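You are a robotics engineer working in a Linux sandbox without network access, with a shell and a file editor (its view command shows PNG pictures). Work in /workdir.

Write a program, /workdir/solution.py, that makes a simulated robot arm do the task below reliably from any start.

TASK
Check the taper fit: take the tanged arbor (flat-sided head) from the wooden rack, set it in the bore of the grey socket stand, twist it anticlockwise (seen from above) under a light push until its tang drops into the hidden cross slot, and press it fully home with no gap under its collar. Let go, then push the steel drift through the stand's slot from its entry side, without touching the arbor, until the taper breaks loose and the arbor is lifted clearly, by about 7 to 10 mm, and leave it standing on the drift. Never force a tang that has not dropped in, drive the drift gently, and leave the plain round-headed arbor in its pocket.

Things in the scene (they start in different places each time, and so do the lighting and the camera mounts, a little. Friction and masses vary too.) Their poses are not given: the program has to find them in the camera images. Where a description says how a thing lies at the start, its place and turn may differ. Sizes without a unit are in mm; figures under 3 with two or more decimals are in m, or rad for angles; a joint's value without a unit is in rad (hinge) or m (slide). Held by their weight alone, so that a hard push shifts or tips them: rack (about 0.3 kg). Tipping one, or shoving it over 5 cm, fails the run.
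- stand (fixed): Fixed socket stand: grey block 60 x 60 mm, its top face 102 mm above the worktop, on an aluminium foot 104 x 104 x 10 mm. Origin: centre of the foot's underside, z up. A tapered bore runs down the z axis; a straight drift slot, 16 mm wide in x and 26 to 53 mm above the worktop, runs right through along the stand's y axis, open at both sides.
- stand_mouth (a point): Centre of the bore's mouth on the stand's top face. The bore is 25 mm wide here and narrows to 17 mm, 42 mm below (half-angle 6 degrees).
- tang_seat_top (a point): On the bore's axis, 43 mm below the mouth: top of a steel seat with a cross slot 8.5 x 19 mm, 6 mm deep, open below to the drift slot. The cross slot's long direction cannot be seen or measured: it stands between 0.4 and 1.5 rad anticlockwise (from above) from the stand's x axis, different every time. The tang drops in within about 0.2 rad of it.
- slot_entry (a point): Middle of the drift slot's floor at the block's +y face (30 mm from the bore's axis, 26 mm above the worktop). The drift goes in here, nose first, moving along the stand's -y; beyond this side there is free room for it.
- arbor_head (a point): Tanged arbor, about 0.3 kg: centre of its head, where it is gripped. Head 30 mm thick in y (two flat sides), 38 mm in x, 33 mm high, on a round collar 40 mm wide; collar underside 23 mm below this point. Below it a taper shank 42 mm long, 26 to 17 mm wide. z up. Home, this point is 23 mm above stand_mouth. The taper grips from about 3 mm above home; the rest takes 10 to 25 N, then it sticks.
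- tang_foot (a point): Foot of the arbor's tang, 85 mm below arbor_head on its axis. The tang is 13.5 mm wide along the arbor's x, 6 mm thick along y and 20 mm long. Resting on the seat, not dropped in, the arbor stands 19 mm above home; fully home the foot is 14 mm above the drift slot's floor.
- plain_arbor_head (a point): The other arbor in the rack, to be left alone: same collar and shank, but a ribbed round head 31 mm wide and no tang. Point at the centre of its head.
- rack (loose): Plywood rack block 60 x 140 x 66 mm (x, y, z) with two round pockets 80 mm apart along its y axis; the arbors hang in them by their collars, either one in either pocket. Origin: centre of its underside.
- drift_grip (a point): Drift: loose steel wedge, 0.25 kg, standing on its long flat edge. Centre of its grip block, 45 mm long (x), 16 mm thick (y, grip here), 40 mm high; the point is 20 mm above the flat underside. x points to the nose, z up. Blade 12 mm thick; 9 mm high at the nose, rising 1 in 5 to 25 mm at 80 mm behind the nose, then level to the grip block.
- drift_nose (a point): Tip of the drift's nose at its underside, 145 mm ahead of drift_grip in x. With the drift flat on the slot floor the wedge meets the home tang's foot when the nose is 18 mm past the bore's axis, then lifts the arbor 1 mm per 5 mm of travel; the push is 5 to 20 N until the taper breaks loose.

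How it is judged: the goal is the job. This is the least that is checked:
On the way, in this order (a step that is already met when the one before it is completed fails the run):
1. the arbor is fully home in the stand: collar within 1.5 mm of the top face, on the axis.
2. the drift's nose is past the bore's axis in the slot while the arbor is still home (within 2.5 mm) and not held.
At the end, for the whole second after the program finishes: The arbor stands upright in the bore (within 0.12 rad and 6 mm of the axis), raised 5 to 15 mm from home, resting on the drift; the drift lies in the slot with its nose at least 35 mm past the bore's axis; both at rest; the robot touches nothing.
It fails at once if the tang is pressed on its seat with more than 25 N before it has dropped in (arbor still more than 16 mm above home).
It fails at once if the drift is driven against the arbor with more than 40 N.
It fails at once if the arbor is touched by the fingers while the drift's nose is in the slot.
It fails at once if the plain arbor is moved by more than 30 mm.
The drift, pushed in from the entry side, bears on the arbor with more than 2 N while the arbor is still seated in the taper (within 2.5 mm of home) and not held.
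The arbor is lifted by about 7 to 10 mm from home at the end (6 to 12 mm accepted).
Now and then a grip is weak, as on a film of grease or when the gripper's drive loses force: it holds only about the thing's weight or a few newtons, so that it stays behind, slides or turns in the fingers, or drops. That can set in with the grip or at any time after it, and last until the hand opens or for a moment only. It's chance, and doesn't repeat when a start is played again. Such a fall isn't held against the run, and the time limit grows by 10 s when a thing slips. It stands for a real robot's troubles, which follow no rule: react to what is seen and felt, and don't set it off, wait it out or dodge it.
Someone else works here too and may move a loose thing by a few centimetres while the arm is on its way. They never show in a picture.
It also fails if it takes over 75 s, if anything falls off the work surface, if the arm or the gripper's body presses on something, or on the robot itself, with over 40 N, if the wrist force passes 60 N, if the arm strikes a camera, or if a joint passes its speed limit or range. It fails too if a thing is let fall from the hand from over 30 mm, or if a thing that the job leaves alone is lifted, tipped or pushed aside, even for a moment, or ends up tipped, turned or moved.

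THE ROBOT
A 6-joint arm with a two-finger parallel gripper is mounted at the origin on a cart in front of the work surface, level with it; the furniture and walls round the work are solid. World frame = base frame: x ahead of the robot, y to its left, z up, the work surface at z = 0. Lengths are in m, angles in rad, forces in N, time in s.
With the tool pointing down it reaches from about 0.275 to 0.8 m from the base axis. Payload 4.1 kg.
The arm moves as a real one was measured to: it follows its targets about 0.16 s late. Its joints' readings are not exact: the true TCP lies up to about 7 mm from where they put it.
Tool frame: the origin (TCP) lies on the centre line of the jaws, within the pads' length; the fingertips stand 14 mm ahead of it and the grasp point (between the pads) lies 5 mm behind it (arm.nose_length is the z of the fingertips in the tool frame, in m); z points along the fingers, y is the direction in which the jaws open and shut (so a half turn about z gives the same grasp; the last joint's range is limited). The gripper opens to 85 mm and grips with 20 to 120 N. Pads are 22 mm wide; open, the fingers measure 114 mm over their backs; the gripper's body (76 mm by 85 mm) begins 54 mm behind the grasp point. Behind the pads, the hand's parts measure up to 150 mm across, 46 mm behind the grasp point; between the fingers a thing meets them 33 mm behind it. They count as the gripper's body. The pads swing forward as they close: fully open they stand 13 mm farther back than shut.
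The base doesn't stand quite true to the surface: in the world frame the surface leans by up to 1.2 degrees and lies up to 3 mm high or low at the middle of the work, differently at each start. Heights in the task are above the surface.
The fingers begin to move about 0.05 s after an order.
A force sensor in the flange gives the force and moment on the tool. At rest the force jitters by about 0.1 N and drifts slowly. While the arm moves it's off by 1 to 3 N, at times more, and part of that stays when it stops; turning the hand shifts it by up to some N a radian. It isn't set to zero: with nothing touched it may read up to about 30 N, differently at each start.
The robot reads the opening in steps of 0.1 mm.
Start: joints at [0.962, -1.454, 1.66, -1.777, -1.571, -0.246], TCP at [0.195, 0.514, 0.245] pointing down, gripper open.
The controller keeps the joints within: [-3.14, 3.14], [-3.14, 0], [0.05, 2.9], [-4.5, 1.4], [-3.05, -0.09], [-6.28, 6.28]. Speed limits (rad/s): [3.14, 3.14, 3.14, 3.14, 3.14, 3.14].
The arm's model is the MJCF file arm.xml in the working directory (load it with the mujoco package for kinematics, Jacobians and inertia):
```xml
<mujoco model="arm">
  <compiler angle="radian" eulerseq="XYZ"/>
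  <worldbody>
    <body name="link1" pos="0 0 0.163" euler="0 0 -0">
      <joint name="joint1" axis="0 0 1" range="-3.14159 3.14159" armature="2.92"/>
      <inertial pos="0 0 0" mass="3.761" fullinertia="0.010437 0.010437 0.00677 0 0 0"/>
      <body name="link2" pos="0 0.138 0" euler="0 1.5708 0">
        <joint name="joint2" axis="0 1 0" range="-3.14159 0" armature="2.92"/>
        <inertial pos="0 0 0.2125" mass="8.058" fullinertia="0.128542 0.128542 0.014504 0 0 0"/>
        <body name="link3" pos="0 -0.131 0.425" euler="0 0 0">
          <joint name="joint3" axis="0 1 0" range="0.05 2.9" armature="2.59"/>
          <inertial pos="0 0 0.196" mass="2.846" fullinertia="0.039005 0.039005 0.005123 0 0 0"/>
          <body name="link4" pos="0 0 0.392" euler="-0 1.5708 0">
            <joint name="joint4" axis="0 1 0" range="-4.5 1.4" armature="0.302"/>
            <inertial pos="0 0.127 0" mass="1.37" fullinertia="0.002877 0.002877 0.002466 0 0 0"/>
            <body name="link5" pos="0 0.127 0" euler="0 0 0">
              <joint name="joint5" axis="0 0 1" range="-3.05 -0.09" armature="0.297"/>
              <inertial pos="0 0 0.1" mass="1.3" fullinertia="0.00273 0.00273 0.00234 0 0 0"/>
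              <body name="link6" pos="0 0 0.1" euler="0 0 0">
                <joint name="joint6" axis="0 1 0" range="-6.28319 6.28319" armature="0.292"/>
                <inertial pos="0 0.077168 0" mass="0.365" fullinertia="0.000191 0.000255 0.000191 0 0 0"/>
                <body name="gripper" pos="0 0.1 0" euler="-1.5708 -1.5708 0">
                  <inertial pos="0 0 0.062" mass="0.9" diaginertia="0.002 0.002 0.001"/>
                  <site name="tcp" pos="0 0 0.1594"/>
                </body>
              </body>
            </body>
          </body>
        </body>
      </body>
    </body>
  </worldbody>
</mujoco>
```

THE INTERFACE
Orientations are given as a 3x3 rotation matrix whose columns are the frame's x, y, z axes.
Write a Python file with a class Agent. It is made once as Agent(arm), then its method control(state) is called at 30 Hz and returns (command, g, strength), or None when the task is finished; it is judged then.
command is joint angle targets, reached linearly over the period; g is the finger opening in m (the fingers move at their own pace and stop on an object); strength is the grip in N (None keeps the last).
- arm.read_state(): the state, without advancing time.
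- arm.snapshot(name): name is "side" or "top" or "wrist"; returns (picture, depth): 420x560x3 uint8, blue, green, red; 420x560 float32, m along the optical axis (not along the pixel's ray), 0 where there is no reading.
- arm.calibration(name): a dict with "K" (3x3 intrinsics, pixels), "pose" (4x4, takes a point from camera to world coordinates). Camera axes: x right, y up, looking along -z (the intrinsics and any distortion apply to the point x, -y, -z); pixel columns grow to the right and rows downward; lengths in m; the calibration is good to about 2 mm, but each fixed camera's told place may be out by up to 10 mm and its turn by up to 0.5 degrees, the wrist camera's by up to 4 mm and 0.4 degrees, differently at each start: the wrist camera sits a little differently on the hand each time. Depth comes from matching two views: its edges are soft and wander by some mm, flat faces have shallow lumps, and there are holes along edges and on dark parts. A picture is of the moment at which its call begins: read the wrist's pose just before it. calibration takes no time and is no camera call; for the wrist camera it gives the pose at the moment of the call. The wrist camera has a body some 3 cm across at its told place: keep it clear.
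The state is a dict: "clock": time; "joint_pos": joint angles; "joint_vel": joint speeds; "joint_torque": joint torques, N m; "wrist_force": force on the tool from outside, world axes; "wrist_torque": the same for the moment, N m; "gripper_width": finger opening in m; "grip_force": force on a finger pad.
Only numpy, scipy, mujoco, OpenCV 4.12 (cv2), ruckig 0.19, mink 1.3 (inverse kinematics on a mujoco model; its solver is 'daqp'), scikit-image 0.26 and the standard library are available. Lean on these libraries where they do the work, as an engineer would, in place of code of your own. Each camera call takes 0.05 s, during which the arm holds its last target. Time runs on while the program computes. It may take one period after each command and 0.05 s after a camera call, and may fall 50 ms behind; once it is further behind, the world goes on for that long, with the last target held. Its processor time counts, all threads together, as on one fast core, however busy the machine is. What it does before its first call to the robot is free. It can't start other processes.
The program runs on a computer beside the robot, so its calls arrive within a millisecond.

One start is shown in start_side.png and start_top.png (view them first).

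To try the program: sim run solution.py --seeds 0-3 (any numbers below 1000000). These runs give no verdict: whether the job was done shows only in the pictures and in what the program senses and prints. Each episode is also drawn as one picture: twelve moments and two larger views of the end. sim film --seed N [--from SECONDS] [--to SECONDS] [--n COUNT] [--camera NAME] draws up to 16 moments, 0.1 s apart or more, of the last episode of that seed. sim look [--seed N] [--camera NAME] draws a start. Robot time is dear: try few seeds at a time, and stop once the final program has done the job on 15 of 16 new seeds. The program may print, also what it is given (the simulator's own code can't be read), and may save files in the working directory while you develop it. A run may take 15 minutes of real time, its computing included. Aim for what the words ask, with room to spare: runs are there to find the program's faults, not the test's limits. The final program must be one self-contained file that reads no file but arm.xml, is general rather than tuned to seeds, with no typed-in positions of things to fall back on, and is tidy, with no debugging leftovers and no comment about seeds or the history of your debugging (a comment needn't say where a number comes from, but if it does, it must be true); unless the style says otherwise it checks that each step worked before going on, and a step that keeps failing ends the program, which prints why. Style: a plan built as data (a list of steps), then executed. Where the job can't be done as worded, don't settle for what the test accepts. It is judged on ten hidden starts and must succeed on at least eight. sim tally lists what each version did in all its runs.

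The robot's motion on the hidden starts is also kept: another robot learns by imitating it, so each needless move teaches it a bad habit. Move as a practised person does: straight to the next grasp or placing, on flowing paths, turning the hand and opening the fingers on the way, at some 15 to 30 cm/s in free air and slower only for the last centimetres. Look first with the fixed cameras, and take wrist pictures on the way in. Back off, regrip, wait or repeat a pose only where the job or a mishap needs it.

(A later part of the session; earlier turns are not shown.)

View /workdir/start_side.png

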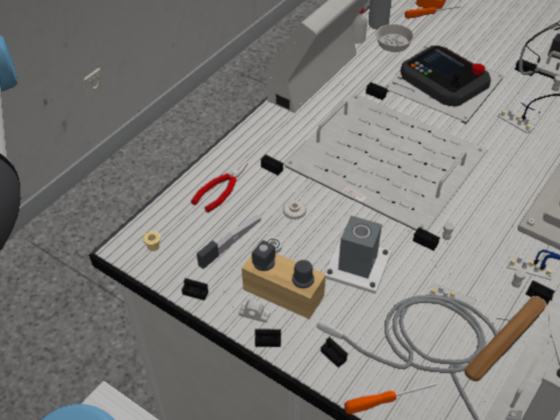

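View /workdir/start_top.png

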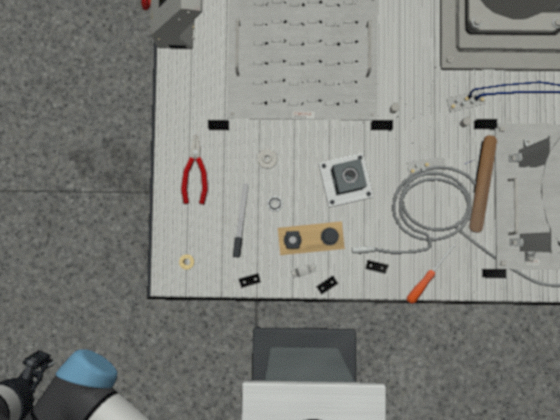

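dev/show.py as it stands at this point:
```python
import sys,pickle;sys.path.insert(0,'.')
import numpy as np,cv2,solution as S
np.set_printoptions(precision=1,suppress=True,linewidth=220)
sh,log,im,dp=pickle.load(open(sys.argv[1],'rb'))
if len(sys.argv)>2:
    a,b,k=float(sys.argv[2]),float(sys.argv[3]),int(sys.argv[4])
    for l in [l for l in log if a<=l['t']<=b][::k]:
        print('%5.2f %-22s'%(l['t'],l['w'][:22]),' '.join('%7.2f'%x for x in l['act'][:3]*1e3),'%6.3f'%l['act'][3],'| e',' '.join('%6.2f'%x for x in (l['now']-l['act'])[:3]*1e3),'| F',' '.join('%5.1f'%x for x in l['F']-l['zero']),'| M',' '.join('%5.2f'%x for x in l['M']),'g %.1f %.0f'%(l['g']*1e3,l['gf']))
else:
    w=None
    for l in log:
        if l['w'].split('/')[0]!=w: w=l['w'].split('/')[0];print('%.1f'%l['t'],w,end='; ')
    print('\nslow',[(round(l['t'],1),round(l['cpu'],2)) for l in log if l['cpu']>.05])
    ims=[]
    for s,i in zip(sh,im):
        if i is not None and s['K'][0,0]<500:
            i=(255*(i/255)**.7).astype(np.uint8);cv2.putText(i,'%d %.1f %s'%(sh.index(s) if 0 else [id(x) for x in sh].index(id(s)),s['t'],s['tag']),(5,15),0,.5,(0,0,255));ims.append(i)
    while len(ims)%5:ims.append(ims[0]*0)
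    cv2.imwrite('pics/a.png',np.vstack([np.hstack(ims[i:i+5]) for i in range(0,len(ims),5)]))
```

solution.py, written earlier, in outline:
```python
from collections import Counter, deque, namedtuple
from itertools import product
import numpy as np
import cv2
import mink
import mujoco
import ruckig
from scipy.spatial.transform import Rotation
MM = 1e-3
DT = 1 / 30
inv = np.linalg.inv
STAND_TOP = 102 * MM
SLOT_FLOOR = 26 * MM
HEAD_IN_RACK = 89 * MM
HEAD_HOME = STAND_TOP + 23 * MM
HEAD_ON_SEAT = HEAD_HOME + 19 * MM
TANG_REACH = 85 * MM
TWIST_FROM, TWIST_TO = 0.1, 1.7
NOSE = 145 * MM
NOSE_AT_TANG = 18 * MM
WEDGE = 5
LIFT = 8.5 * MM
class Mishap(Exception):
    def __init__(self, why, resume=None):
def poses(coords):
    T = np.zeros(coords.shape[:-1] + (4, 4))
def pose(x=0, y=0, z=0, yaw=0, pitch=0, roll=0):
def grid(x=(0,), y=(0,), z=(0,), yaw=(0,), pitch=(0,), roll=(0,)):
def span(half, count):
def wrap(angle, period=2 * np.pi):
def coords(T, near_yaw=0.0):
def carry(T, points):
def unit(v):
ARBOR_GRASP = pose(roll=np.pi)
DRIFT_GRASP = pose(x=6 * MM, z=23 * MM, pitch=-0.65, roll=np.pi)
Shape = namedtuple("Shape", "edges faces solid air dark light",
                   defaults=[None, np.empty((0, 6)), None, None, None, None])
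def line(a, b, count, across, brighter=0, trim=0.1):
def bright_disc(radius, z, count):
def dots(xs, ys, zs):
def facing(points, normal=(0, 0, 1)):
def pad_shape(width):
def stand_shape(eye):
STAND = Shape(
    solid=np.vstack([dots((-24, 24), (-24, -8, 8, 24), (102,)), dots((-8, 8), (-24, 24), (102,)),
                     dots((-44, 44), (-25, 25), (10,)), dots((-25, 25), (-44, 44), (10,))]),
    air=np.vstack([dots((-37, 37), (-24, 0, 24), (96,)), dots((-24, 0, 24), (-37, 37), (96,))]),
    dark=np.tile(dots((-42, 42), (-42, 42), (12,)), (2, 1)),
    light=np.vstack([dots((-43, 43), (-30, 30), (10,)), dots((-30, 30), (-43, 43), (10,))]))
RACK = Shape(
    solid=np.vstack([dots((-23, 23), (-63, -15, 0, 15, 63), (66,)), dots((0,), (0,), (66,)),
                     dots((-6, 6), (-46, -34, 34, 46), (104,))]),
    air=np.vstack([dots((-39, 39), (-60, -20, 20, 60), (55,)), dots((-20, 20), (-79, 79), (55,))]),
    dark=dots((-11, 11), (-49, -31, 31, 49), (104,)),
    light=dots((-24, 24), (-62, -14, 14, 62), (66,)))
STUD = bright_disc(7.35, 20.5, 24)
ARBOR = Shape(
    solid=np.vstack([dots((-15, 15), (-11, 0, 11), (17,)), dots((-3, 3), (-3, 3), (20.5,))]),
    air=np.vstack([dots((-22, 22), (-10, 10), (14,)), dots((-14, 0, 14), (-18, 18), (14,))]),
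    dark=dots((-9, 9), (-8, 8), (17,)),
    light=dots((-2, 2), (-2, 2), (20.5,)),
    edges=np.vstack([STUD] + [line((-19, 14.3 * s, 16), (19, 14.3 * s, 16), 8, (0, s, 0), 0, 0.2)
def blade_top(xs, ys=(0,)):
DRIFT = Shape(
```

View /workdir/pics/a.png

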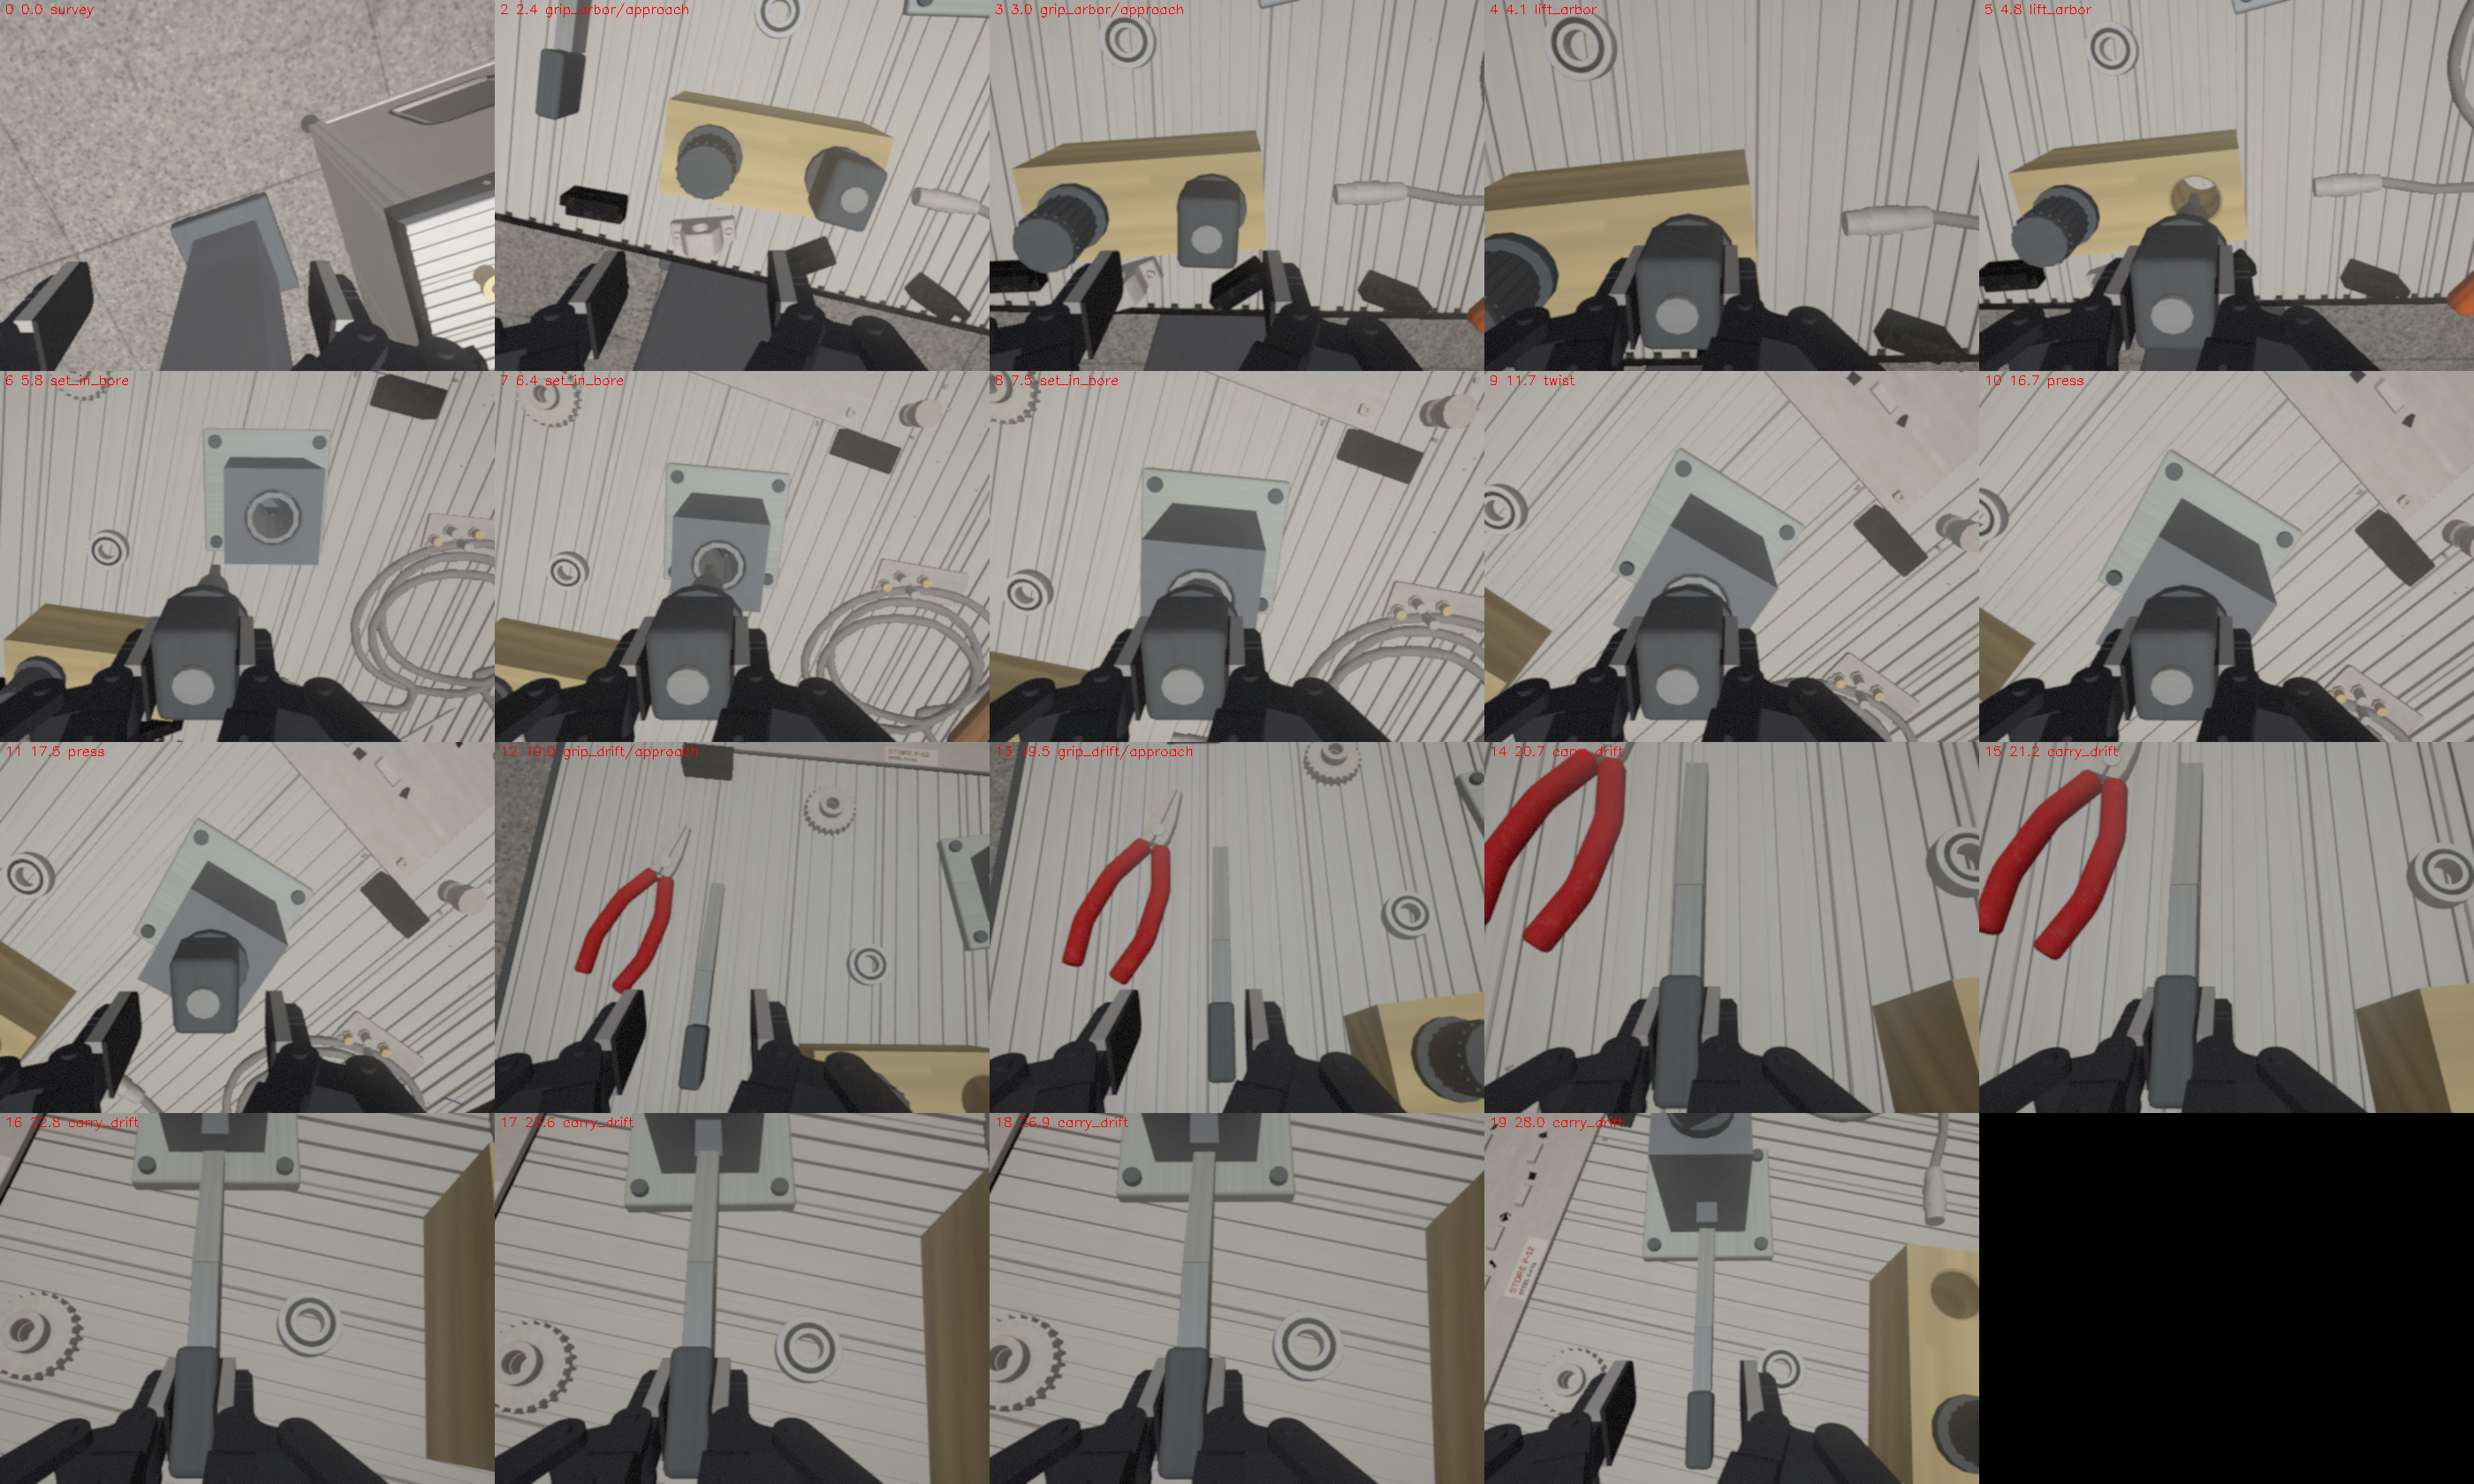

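```bash
cd /workdir; cat > dev/lib.py <<'E'
import sys,pickle;sys.path.insert(0,'.')
import numpy as np,cv2,solution as S
from solution import MM,inv,pose,coords,grid,span
np.set_printoptions(precision=1,suppress=True,linewidth=220)
def load(f):
    sh,log,im,dp=pickle.load(open(f,'rb'))
    for s,i,d in zip(sh,im,dp): s['v']=S.View(i,d,s['K'],s['camera'],s['tool'])
    return sh,log
def draw(v,items,box=None,z=3):
    im=cv2.resize((255*(v.picture/255)**.7).astype(np.uint8),None,fx=z,fy=z,interpolation=cv2.INTER_CUBIC)
    for T,P,col in items:
        for u in v.project(S.carry(inv(v.camera)@T,P[:,:3])):
            if abs(u).max()<2000:cv2.circle(im,tuple(((u+.5)*z).astype(int)),1,col,-1)
    if box:im=im[box[1]*z:box[3]*z,box[0]*z:box[2]*z]
    return im
E
cat > dev/v9.py <<'E'
from lib import *
out=[]
for f in ['data/r_14949.pkl','data/r_4559.pkl']:
    sh,log=load(f);row=[]
    for k,s in enumerate(sh):
        v=s['v'];H=v.tool@inv(s['grasp'])
        if k in(4,5,6,7,8,9,10,11):
            if k==11: H=s['stand']@pose(z=S.HEAD_HOME,yaw=coords(inv(s['stand'])@H)[3])
            T,q=v.refine(S.ARBOR,H,S.UPRIGHT);print(k,'arbor',coords(inv(H)@T)*1e3,round(q,2))
        if 14<=k<=18:
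            T,q=v.refine(S.DRIFT,H,[.003,.001,.003,.003,.03,.03]);print(k,'drift',coords(inv(H)@T)*1e3,round(q,2))
            if k>=16:
                T0=sh[12]['stand'];shp=S.stand_shape((inv(T0)@v.camera)[:3,3]);T2,q=v.refine(shp,T0,[.004]*3+[.006,.006,.05],(10,6,3,2));print('   stand',coords(inv(T0)@T2)*1e3,q,'nose',(inv(T2)@T@(.145,0,0,1))*1e3)
                if k<18:row.append(draw(v,[(T,S.DRIFT.edges,(0,0,255)),(T2,shp.edges,(0,255,0))],(130,0,370,300)))
    row.append(draw(sh[6]['v'],[],(130,120,370,420)))
    out.append(np.hstack(row))
cv2.imwrite('pics/a.png',np.vstack(out))
E
PYTHONPATH=dev python dev/v9.py; python dev/show.py data/r_4559.pkl 9 38 6
```

View /workdir/pics/a.png

```text
 9.02 set_in_bore             629.60 -128.21  144.11 -0.001 | e   0.09  -0.05  -0.21 | F   0.2  -0.5   3.3 | M  0.37  0.18 -0.02 g 29.0 79
 9.22 set_in_bore/pause/unti  629.67 -128.23  144.03 -0.001 | e   0.02  -0.03  -0.19 | F  -0.4  -0.1   5.6 | M  0.45  0.38 -0.01 g 29.0 79
 9.42 set_in_bore/pause/unti  629.70 -128.24  144.02 -0.001 | e  -0.00  -0.03  -0.18 | F  -0.7  -0.4   5.7 | M  0.45  0.38 -0.02 g 29.0 79
 9.62 twist                   629.70 -128.24  144.03 -0.001 | e  -0.00  -0.02  -0.18 | F  -0.4  -0.2   5.8 | M  0.45  0.38 -0.02 g 29.0 79
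 9.82 twist                   629.71 -128.26  144.03  0.004 | e  -0.01  -0.01  -0.16 | F  -0.4  -0.4   4.9 | M  0.35  0.25 -0.03 g 29.0 79
10.02 twist                   629.76 -128.32  144.03  0.046 | e  -0.06   0.05  -0.17 | F   0.4  -0.7   4.9 | M  0.22 -0.00 -0.03 g 29.0 79
10.22 twist                   629.77 -128.33  144.03  0.104 | e  -0.07   0.07  -0.18 | F   1.1  -0.9   4.8 | M  0.20 -0.01 -0.03 g 29.0 80
10.42 twist                   629.77 -128.33  144.01  0.163 | e  -0.08   0.07  -0.18 | F   0.8  -0.8   5.1 | M  0.20  0.01 -0.03 g 29.0 80
10.62 twist                   629.77 -128.32  144.00  0.223 | e  -0.07   0.06  -0.17 | F   1.3  -0.8   4.6 | M  0.20  0.00 -0.05 g 29.0 80
10.82 twist                   629.77 -128.32  143.99  0.283 | e  -0.08   0.06  -0.17 | F   1.6  -1.4   4.8 | M  0.20  0.02 -0.03 g 29.0 80
11.02 twist                   629.76 -128.32  143.97  0.343 | e  -0.07   0.05  -0.16 | F   1.2  -1.4   4.9 | M  0.21  0.03 -0.04 g 29.0 80
11.22 twist                   629.76 -128.31  143.94  0.403 | e  -0.06   0.05  -0.14 | F   1.3  -0.1   5.2 | M  0.19  0.04 -0.05 g 29.0 80
11.42 twist                   629.74 -128.31  143.91  0.463 | e  -0.05   0.04  -0.11 | F   1.8  -0.4   4.8 | M  0.19  0.04 -0.05 g 29.0 79
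11.62 twist                   629.73 -128.30  143.86  0.523 | e  -0.03   0.03  -0.10 | F   1.7   0.1   3.3 | M  0.21  0.06 -0.06 g 29.0 79
11.82 twist                   629.70 -128.28  143.77  0.584 | e  -0.01   0.01  -0.05 | F   2.4  -0.7   4.3 | M  0.20  0.09 -0.05 g 29.0 79
12.02 twist                   629.67 -128.25  143.66  0.644 | e   0.03  -0.02   0.03 | F   2.1  -0.3   2.7 | M  0.24  0.10 -0.05 g 29.0 79
12.22 twist                   629.62 -128.17  143.49  0.704 | e   0.07  -0.10   0.03 | F   2.5  -0.0   2.2 | M  0.37  0.16 -0.06 g 29.0 79
12.42 twist                   629.61 -128.25  143.12  0.763 | e   0.09  -0.01  -0.14 | F   2.7  -0.7   0.2 | M  0.08 -0.09 -0.07 g 29.0 79
12.67 press/until             629.62 -128.97  142.42  0.801 | e   0.37   0.17  -1.32 | F   2.0  -1.2   0.2 | M  0.08 -0.01 -0.06 g 29.0 79
12.87 press/until             629.80 -128.75  140.39  0.785 | e   0.19  -0.05  -2.28 | F   1.4   0.1   0.8 | M  0.17  0.07 -0.08 g 29.0 79
13.07 press/until             629.82 -128.72  137.45  0.784 | e   0.17  -0.07  -2.35 | F   2.4  -0.2  -0.6 | M  0.20  0.10 -0.06 g 29.0 79
13.27 press/until             629.83 -128.73  134.47  0.783 | e   0.17  -0.07  -2.36 | F   1.7   0.2   0.1 | M  0.17  0.10 -0.06 g 29.0 79
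13.47 press/until             629.82 -128.73  131.47  0.783 | e   0.17  -0.07  -1.47 | F   1.4  -0.4   0.0 | M  0.19  0.11 -0.07 g 29.0 79
13.67 press                   629.81 -128.74  129.72  0.783 | e   0.18  -0.06  -0.12 | F   2.3  -0.3   0.0 | M  0.14  0.12 -0.04 g 29.0 79
13.87 press                   629.81 -128.77  129.22  0.783 | e   0.18  -0.03  -0.02 | F   2.4  -0.5  -0.3 | M  0.10  0.16 -0.06 g 29.0 79
14.07 press                   629.81 -128.79  128.81  0.783 | e   0.18  -0.01  -0.01 | F   2.3  -0.7  -0.2 | M  0.05  0.19 -0.06 g 29.0 79
14.27 press                   629.80 -128.82  128.42  0.783 | e   0.19   0.02  -0.02 | F   1.9  -0.5  -0.0 | M  0.00  0.24 -0.06 g 29.0 79
14.47 press                   629.80 -128.85  128.04  0.783 | e   0.20   0.05  -0.04 | F   1.6  -0.6   0.4 | M -0.05  0.30 -0.05 g 29.0 79
14.67 press                   629.78 -128.88  127.65  0.783 | e   0.21   0.08  -0.05 | F   2.0  -0.3   1.0 | M -0.09  0.38 -0.04 g 29.0 79
14.87 press                   629.77 -128.90  127.29  0.783 | e   0.23   0.10  -0.09 | F   1.1  -1.0   1.2 | M -0.11  0.52 -0.03 g 29.0 79
15.07 press                   629.75 -128.92  126.95  0.783 | e   0.24   0.12  -0.15 | F  -0.1  -0.5   2.7 | M -0.09  0.74 -0.04 g 29.0 79
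15.27 press                   629.76 -128.92  126.66  0.783 | e   0.24   0.12  -0.26 | F  -1.1  -0.5   4.2 | M  0.00  1.02 -0.05 g 29.0 79
15.47 press                   629.76 -128.93  126.41  0.783 | e   0.23   0.13  -0.41 | F  -2.2  -0.0   6.9 | M  0.10  1.35 -0.03 g 29.0 80
15.67 press                   629.77 -128.93  126.19  0.783 | e   0.23   0.13  -0.59 | F  -3.4   0.8   9.5 | M  0.24  1.76 -0.04 g 29.0 80
15.87 press                   629.78 -128.93  126.00  0.783 | e   0.21   0.13  -0.80 | F  -5.5   1.6  12.3 | M  0.38  2.19 -0.03 g 29.0 81
16.07 press                   629.79 -128.93  125.81  0.783 | e   0.20   0.13  -1.01 | F  -7.2   1.7  15.7 | M  0.53  2.68 -0.03 g 29.0 81
16.27 press                   629.81 -128.93  125.64  0.783 | e   0.19   0.13  -1.24 | F  -8.6   2.0  18.7 | M  0.71  3.18 -0.03 g 29.0 81
16.47 press                   629.82 -128.93  125.49  0.783 | e   0.17   0.13  -1.49 | F -10.7   2.4  22.2 | M  0.88  3.71 -0.02 g 29.0 82
16.67 press                   629.83 -128.93  125.34  0.783 | e   0.17   0.13  -1.74 | F -12.5   3.3  25.5 | M  1.07  4.26 -0.01 g 29.0 82
16.87 press                   629.84 -128.93  125.21  0.783 | e   0.15   0.13  -2.01 | F -14.9   3.4  29.9 | M  1.30  4.89 -0.00 g 29.0 83
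17.07 press/pause/until       629.85 -128.93  125.08  0.784 | e   0.14   0.13  -2.08 | F -16.7   4.6  32.8 | M  1.48  5.45  0.00 g 29.0 83
17.27 press/pause/until       629.85 -128.94  125.05  0.784 | e   0.14   0.14  -2.05 | F -17.3   4.3  33.8 | M  1.52  5.61 -0.00 g 29.0 83
17.52 press/let_go/until      629.86 -128.93  125.06  0.784 | e   0.13   0.13  -2.06 | F -17.3   4.4  34.4 | M  1.54  5.61 -0.01 g 29.0 84
17.72 press/until             629.99 -128.80  123.08  0.783 | e   0.01   0.00   0.86 | F   2.1  -0.2   3.5 | M  0.21  0.15 -0.05 g 51.8 0
17.92 press/until             629.87 -128.76  126.10  0.783 | e   0.12  -0.03  17.67 | F   1.9  -0.8   2.5 | M  0.22  0.16 -0.04 g 52.0 0
18.12 press/until             630.02 -128.85  147.67  0.783 | e  -0.03   0.05  25.49 | F   2.5   0.8   2.7 | M  0.22  0.16 -0.05 g 52.0 0
18.37 grip_drift/until        616.95 -142.05  160.70  0.783 | e  -1.36   2.27   4.62 | F   1.7   0.1   4.1 | M  0.20  0.13 -0.06 g 46.1 0
18.57 grip_drift/until        613.99 -136.59  164.83  0.769 | e -11.99  22.70   0.49 | F   2.7   0.3   2.5 | M  0.11  0.09 -0.06 g 44.0 0
18.77 grip_drift/until        599.01 -107.75  165.23  0.692 | e -22.19  41.87   0.09 | F   3.4   0.1   3.7 | M  0.08  0.16 -0.05 g 44.0 0
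18.97 grip_drift/until        574.85  -61.30  165.50  0.570 | e -24.05  45.00  -0.17 | F   1.9   0.5   2.3 | M  0.07  0.30 -0.04 g 44.0 0
19.17 grip_drift/until        549.13  -11.91  165.54  0.442 | e -24.34  45.20  -0.22 | F   0.9  -0.1   3.4 | M  0.07  0.45 -0.05 g 44.0 0
19.37 grip_drift/approach/un  523.23   37.76  165.39  0.313 | e -24.19  45.12  -0.34 | F   1.2  -0.5   2.8 | M  0.07  0.59 -0.02 g 44.0 0
19.57 grip_drift/approach/un  498.62   87.52  163.33  0.191 | e -19.92  43.35 -11.31 | F   0.8  -0.7   3.3 | M  0.12  0.71 -0.02 g 44.0 0
19.82 grip_drift/approach/un  473.38  142.09  144.62  0.068 | e -12.15  16.07 -12.90 | F  -0.1   0.7   2.1 | M  0.37  1.04  0.14 g 44.0 0
20.07 grip_drift/take/until   461.71  158.04  127.09  0.010 | e   2.03  -3.73 -23.64 | F  -0.7   0.5   1.0 | M  0.30  0.92  0.06 g 44.0 0
20.27 grip_drift/take/until   465.26  152.85  100.47 -0.004 | e   4.02  -5.55 -27.03 | F  -0.1   1.2  -0.5 | M  0.23  0.88  0.02 g 44.0 0
20.47 grip_drift/take/until   469.18  147.88   70.72 -0.011 | e   0.11  -0.59 -27.27 | F   0.2   0.8   0.5 | M  0.23  0.88  0.01 g 44.0 0
20.67 grip_drift/take/until   469.62  147.37   40.72 -0.012 | e  -0.33  -0.07 -26.82 | F   0.7   0.9   0.4 | M  0.24  0.89  0.02 g 44.0 0
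20.87 grip_drift/take/until   469.48  147.28   12.87 -0.012 | e  -0.19   0.01 -12.31 | F  -0.1  -0.9  -0.9 | M  0.25  0.93  0.02 g 44.0 0
21.07 grip_drift/take/until   469.22  147.26    1.60 -0.012 | e   0.07   0.03  -1.16 | F  -0.0   1.6  -0.3 | M  0.25  0.91  0.00 g 44.0 0
21.27 grip_drift/take/until   469.27  147.29    0.50 -0.012 | e   0.02   0.00  -0.07 | F  -0.2   0.7  -0.1 | M  0.24  0.89  0.00 g 18.2 0
21.52 carry_drift/until       469.42  147.30    0.66 -0.012 | e  -0.13  -0.00   0.71 | F  -1.4   0.5   2.9 | M  0.22  0.70 -0.02 g 14.6 117
21.72 carry_drift/until       469.00  147.23    3.23 -0.012 | e   0.29   0.07  15.14 | F  -0.7   0.1  -2.5 | M  0.26  1.43  0.01 g 14.6 117
21.97 carry_drift/until       469.28  147.31   24.28 -0.012 | e   0.17  -0.09   8.39 | F  -0.4  -0.6  -1.3 | M  0.25  1.25  0.02 g 14.6 117
22.17 carry_drift/until       470.13  146.78   31.71 -0.021 | e   7.78  -3.80   1.29 | F  -0.9   0.6  -1.9 | M  0.27  1.37  0.02 g 14.6 117
22.37 carry_drift/until       480.83  141.10   32.33 -0.122 | e  22.25 -10.74   0.67 | F   0.1  -0.2  -2.2 | M  0.41  1.40  0.03 g 14.6 117
22.57 carry_drift/until       506.52  128.12   31.76 -0.359 | e  28.96 -13.99   1.24 | F  -0.7  -0.2  -3.1 | M  0.71  1.20  0.04 g 14.6 117
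22.77 carry_drift/until       538.35  112.50   31.45 -0.652 | e  29.60 -14.63   1.55 | F  -3.1   0.9  -2.5 | M  1.00  0.94  0.04 g 14.6 117
22.97 carry_drift/until       570.97   96.60   31.44 -0.952 | e  29.44 -15.00   1.56 | F  -2.8   1.4  -3.8 | M  1.23  0.57  0.05 g 14.6 117
23.17 carry_drift/until       603.80   80.72   31.57 -1.251 | e  27.04 -14.36   1.43 | F  -1.2   2.0  -2.7 | M  1.38  0.16  0.07 g 14.6 117
23.37 carry_drift/until       632.41   66.40   32.07 -1.512 | e  14.61  -8.16   0.93 | F  -0.3   3.1  -1.2 | M  1.34 -0.27  0.14 g 14.6 117
23.57 carry_drift/until       646.37   58.75   32.62 -1.645 | e   2.66  -1.51   0.38 | F   0.0   2.2  -2.0 | M  1.30 -0.43  0.12 g 14.6 117
23.82 carry_drift/pause/unti  648.83   57.04   31.07 -1.671 | e   0.53  -0.64   0.33 | F  -1.5   2.2  -2.1 | M  1.34 -0.40  0.08 g 14.6 117
24.02 carry_drift/until       649.39   56.14   31.13 -1.677 | e   0.56  -0.92   0.28 | F   0.5   0.3  -0.3 | M  1.33 -0.40  0.07 g 14.6 117
24.22 carry_drift/until       649.69   54.60   31.10 -1.681 | e  -0.50  -6.27   0.31 | F   0.9   1.1   0.3 | M  1.39 -0.39  0.06 g 14.6 117
24.42 carry_drift/until       648.91   47.30   31.09 -1.681 | e  -0.82  -8.91   0.32 | F   0.0  -0.3  -0.3 | M  1.35 -0.41  0.08 g 14.6 117
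24.62 carry_drift/until       647.85   37.57   31.11 -1.681 | e  -0.87  -9.11   0.30 | F   1.0   0.0  -0.5 | M  1.35 -0.39  0.06 g 14.6 117
24.82 carry_drift/until       646.75   27.65   31.11 -1.681 | e  -0.87  -9.10   0.30 | F  -0.1   0.4  -0.7 | M  1.35 -0.42  0.08 g 14.6 117
25.02 carry_drift/until       645.74   18.55   31.07 -1.681 | e  -0.19  -3.06   0.34 | F   0.6   0.8  -1.9 | M  1.71 -0.45  0.06 g 14.6 117
25.27 carry_drift/pause/unti  645.63   16.12   29.53 -1.681 | e   0.25  -0.38   0.55 | F   1.0   1.4  -2.8 | M  2.02 -0.48  0.06 g 14.6 117
25.47 carry_drift             645.62   16.02   29.53 -1.681 | e   0.26  -0.27   0.41 | F  -0.4   0.1  -0.0 | M  2.03 -0.48  0.05 g 14.6 117
25.67 carry_drift             645.63   15.97   29.30 -1.681 | e   0.25  -0.23  -0.16 | F  -0.0  -0.3   0.5 | M  1.83 -0.44  0.03 g 14.6 117
25.87 carry_drift/until       645.69   15.86   28.70 -1.681 | e   0.13  -0.61   0.04 | F   0.5  -0.9   1.6 | M  1.43 -0.41  0.05 g 14.6 117
26.07 carry_drift/until       645.64   15.11   28.46 -1.681 | e   0.01  -1.45   0.28 | F   0.4  -0.9   2.2 | M  1.38 -0.40  0.06 g 14.6 117
26.27 carry_drift/until       645.45   13.62   28.41 -1.681 | e   0.01  -1.55   0.33 | F  -0.4  -1.3   1.5 | M  1.48 -0.44  0.08 g 14.6 117
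26.47 carry_drift/until       645.25   12.07   28.35 -1.681 | e   0.03  -1.60   0.39 | F  -0.3  -1.1   1.2 | M  1.64 -0.44  0.06 g 14.6 117
26.67 carry_drift/until       645.04   10.53   28.28 -1.681 | e   0.06  -1.64   0.45 | F  -0.5  -1.9   1.0 | M  1.80 -0.46  0.09 g 14.6 117
26.87 carry_drift/until       644.83    8.99   28.22 -1.681 | e   0.09  -1.69   0.52 | F  -0.7  -1.4   0.8 | M  1.99 -0.47  0.08 g 14.6 117
27.07 carry_drift/until       644.63    7.44   28.16 -1.680 | e   0.11  -1.74   0.58 | F  -0.7  -0.7   0.1 | M  2.17 -0.48  0.07 g 14.6 117
27.27 carry_drift/until       644.41    5.91   28.08 -1.680 | e   0.15  -1.79   0.66 | F  -0.5  -0.2  -0.4 | M  2.36 -0.49  0.06 g 14.6 117
27.47 carry_drift/until       644.20    4.38   28.00 -1.680 | e   0.18  -1.85   0.74 | F  -0.5  -0.6  -0.7 | M  2.56 -0.51  0.08 g 14.6 117
27.67 carry_drift/until       643.99    2.84   27.93 -1.680 | e   0.22  -1.90   0.81 | F   0.1   0.4  -1.0 | M  2.76 -0.51  0.07 g 14.6 117
27.87 carry_drift/until       643.77    1.31   27.84 -1.680 | e   0.25  -1.96   0.90 | F  -0.1   0.9  -1.8 | M  2.98 -0.54  0.07 g 14.6 117
28.07 carry_drift/until       643.55   -0.22   27.75 -1.679 | e   0.29  -2.02   0.99 | F   0.3   1.2  -2.6 | M  3.20 -0.56  0.06 g 14.6 117
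28.27 carry_drift/until       643.33   -1.74   27.66 -1.679 | e   0.33  -2.09   1.08 | F  -0.1   1.7  -3.2 | M  3.42 -0.59  0.07 g 14.6 117
28.47 carry_drift/until       643.12   -3.27   27.57 -1.679 | e   0.37  -2.15   1.17 | F   0.4   1.4  -4.2 | M  3.66 -0.59  0.07 g 14.6 117
28.67 carry_drift/until       642.90   -4.79   27.48 -1.679 | e   0.41  -2.22   1.25 | F   0.9   1.8  -4.4 | M  3.89 -0.61  0.06 g 14.6 117
28.87 carry_drift/until       642.68   -6.31   27.39 -1.679 | e   0.45  -2.29   1.35 | F   1.5   2.4  -4.7 | M  4.16 -0.63  0.05 g 14.6 117
29.07 carry_drift/until       642.49   -7.70   27.31 -1.678 | e   0.45  -2.49   1.43 | F   0.9   4.8  -5.1 | M  4.59 -0.68  0.05 g 14.6 117
29.27 carry_drift/until       642.34   -8.99   27.28 -1.678 | e   0.42  -2.79   1.46 | F   0.6   7.2  -4.8 | M  5.11 -0.70  0.05 g 14.6 117
29.47 carry_drift/until       642.13  -11.04   27.39 -1.678 | e   0.45  -2.33   1.35 | F  -0.1   1.3  -3.4 | M  3.57 -0.54  0.03 g 14.6 117
29.67 carry_drift/until       642.16  -13.02   27.85 -1.678 | e   0.25  -1.94   0.88 | F  -0.4   0.4  -1.6 | M  2.79 -0.51  0.06 g 14.6 117
29.87 carry_drift/until       641.98  -14.62   27.86 -1.678 | e   0.24  -1.93   0.88 | F  -0.9   0.2  -1.7 | M  2.77 -0.52  0.08 g 14.6 117
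30.07 carry_drift/until       641.80  -16.20   27.86 -1.678 | e   0.24  -1.94   0.88 | F  -0.1   0.4  -1.9 | M  2.76 -0.51  0.06 g 14.6 117
30.27 carry_drift/until       641.62  -17.80   27.87 -1.677 | e   0.24  -1.93   0.87 | F  -0.5   0.7  -1.5 | M  2.76 -0.50  0.08 g 14.6 117
30.47 carry_drift/until       641.44  -19.38   27.86 -1.677 | e   0.24  -1.93   0.88 | F  -0.3   0.5  -1.5 | M  2.76 -0.50  0.06 g 14.6 117
30.67 carry_drift/until       641.26  -20.98   27.86 -1.677 | e   0.24  -1.93   0.88 | F  -0.5   0.7  -1.5 | M  2.74 -0.52  0.07 g 14.6 117
30.87 carry_drift/until       641.08  -22.57   27.86 -1.677 | e   0.24  -1.93   0.88 | F  -0.2   0.5  -1.8 | M  2.74 -0.52  0.06 g 14.6 117
31.07 carry_drift/until       640.90  -24.15   27.87 -1.677 | e   0.24  -1.93   0.87 | F   0.1   0.6  -2.0 | M  2.73 -0.50  0.06 g 14.6 117
31.27 carry_drift/until       640.72  -25.75   27.86 -1.676 | e   0.24  -1.93   0.87 | F   0.4   0.6  -2.0 | M  2.72 -0.50  0.04 g 14.6 117
31.47 carry_drift/until       640.54  -27.33   27.86 -1.676 | e   0.24  -1.94   0.88 | F   0.5   1.0  -1.9 | M  2.73 -0.50  0.07 g 14.6 117
31.67 carry_drift/until       640.36  -28.93   27.86 -1.676 | e   0.24  -1.93   0.88 | F   0.3   0.8  -1.6 | M  2.72 -0.51  0.05 g 14.6 117
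31.87 carry_drift/until       640.18  -30.51   27.85 -1.676 | e   0.24  -1.94   0.89 | F   0.1   1.6  -1.9 | M  2.72 -0.50  0.04 g 14.6 117
32.07 carry_drift/until       640.00  -32.10   27.85 -1.676 | e   0.24  -1.93   0.88 | F  -0.2   1.2  -2.2 | M  2.70 -0.51  0.06 g 14.6 117
32.27 carry_drift/until       639.82  -33.69   27.85 -1.676 | e   0.24  -1.94   0.88 | F   0.1   1.0  -2.2 | M  2.70 -0.51  0.06 g 14.6 117
32.47 carry_drift/until       639.64  -35.28   27.86 -1.675 | e   0.24  -1.93   0.88 | F  -0.9   0.8  -1.9 | M  2.68 -0.51  0.08 g 14.6 117
32.67 carry_drift/until       639.46  -36.87   27.86 -1.675 | e   0.24  -1.93   0.88 | F  -0.8   0.5  -1.7 | M  2.68 -0.51  0.06 g 14.6 117
32.87 carry_drift/until       639.29  -38.47   27.87 -1.675 | e   0.23  -1.93   0.87 | F  -0.6   0.9  -1.6 | M  2.66 -0.49  0.07 g 14.6 117
33.07 carry_drift/until       639.11  -40.06   27.86 -1.675 | e   0.24  -1.93   0.88 | F  -0.4   0.8  -1.1 | M  2.67 -0.49  0.07 g 14.6 117
33.27 carry_drift/until       638.92  -41.64   27.86 -1.675 | e   0.24  -1.93   0.88 | F  -0.6   0.3  -1.5 | M  2.68 -0.49  0.08 g 14.6 117
33.47 carry_drift/until       638.74  -43.22   27.84 -1.674 | e   0.31  -1.40   0.90 | F  -0.3   0.8  -1.9 | M  2.70 -0.50  0.08 g 14.6 117
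33.67 carry_drift/until       638.64  -44.03   27.83 -1.674 | e   0.41  -0.58   0.91 | F  -0.7   1.2  -1.8 | M  2.70 -0.50  0.08 g 14.6 117
33.87 carry_drift/until       638.63  -44.09   27.83 -1.674 | e   0.41  -0.52   0.91 | F  -0.4   1.1  -1.7 | M  2.72 -0.50  0.06 g 14.6 117
34.07 carry_drift/until       638.63  -44.11   27.83 -1.674 | e   0.41  -0.50   0.91 | F  -0.7   0.8  -1.3 | M  2.71 -0.49  0.08 g 14.6 117
34.27 carry_drift/until       638.63  -44.11   27.83 -1.674 | e   0.41  -0.50   0.91 | F  -0.5   0.9  -1.8 | M  2.73 -0.49  0.08 g 14.6 117
34.47 carry_drift/until       638.63  -44.11   27.83 -1.674 | e   0.41  -0.50   0.91 | F  -0.3   1.0  -1.7 | M  2.73 -0.49  0.08 g 14.6 117
34.67 carry_drift/until       638.63  -44.11   27.83 -1.674 | e   0.41  -0.50   0.91 | F  -0.4   0.9  -1.8 | M  2.72 -0.50  0.08 g 14.6 117
34.87 carry_drift/until       638.63  -44.11   27.83 -1.674 | e   0.41  -0.50   0.91 | F  -0.5   0.9  -1.8 | M  2.71 -0.49  0.06 g 14.6 117
35.07 carry_drift/until       638.63  -44.11   27.83 -1.674 | e   0.41  -0.50   0.91 | F  -0.4   0.9  -1.8 | M  2.72 -0.50  0.08 g 14.6 117
35.27 carry_drift/until       638.63  -44.11   27.83 -1.674 | e   0.41  -0.50   0.91 | F  -0.6   0.8  -1.7 | M  2.72 -0.48  0.06 g 14.6 117
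35.47 carry_drift/until       638.63  -44.11   27.83 -1.674 | e   0.41  -0.50   0.91 | F  -0.5   0.7  -2.0 | M  2.72 -0.49  0.08 g 14.6 117
35.67 carry_drift/until       638.63  -44.11   27.83 -1.674 | e   0.41  -0.50   0.91 | F  -0.3   0.7  -1.8 | M  2.73 -0.49  0.08 g 14.6 117
35.92 carry_drift/let_go/unt  638.63  -44.11   27.83 -1.674 | e   0.41  -0.50   0.91 | F  -0.5   1.0  -2.0 | M  2.72 -0.49  0.07 g 14.6 117
36.12 carry_drift/until       639.04  -44.61   28.72 -1.674 | e   0.00  -0.00   0.30 | F  -0.8  -0.4   5.2 | M  0.85 -0.33  0.06 g 40.4 0
36.32 carry_drift/until       638.93  -44.60   30.40 -1.674 | e   0.11  -0.01  14.27 | F  -0.7  -0.3   4.4 | M  0.91 -0.34  0.06 g 44.0 0
36.52 carry_drift/until       638.95  -44.61   49.70 -1.674 | e   0.10   0.00  33.38 | F  -0.1  -1.5   3.5 | M  0.91 -0.33  0.07 g 44.0 0
36.72 carry_drift/until       639.34  -44.63   85.49 -1.674 | e  -0.30   0.02  22.49 | F   0.5  -1.4   5.0 | M  0.81 -0.33  0.06 g 44.0 0
36.92                         639.30  -44.61  106.55 -1.674 | e  -0.26   0.00   3.45 | F  -0.2  -1.6   5.3 | M  0.82 -0.32  0.06 g 44.0 0
Traceback (most recent call last):
  File "/workdir/dev/v9.py", line 1, in <module>
    from lib import *
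  File "/workdir/dev/lib.py", line 2, in <module>
    import numpy as np,cv2,solution as S
ModuleNotFoundError: No module named 'cv2'
```

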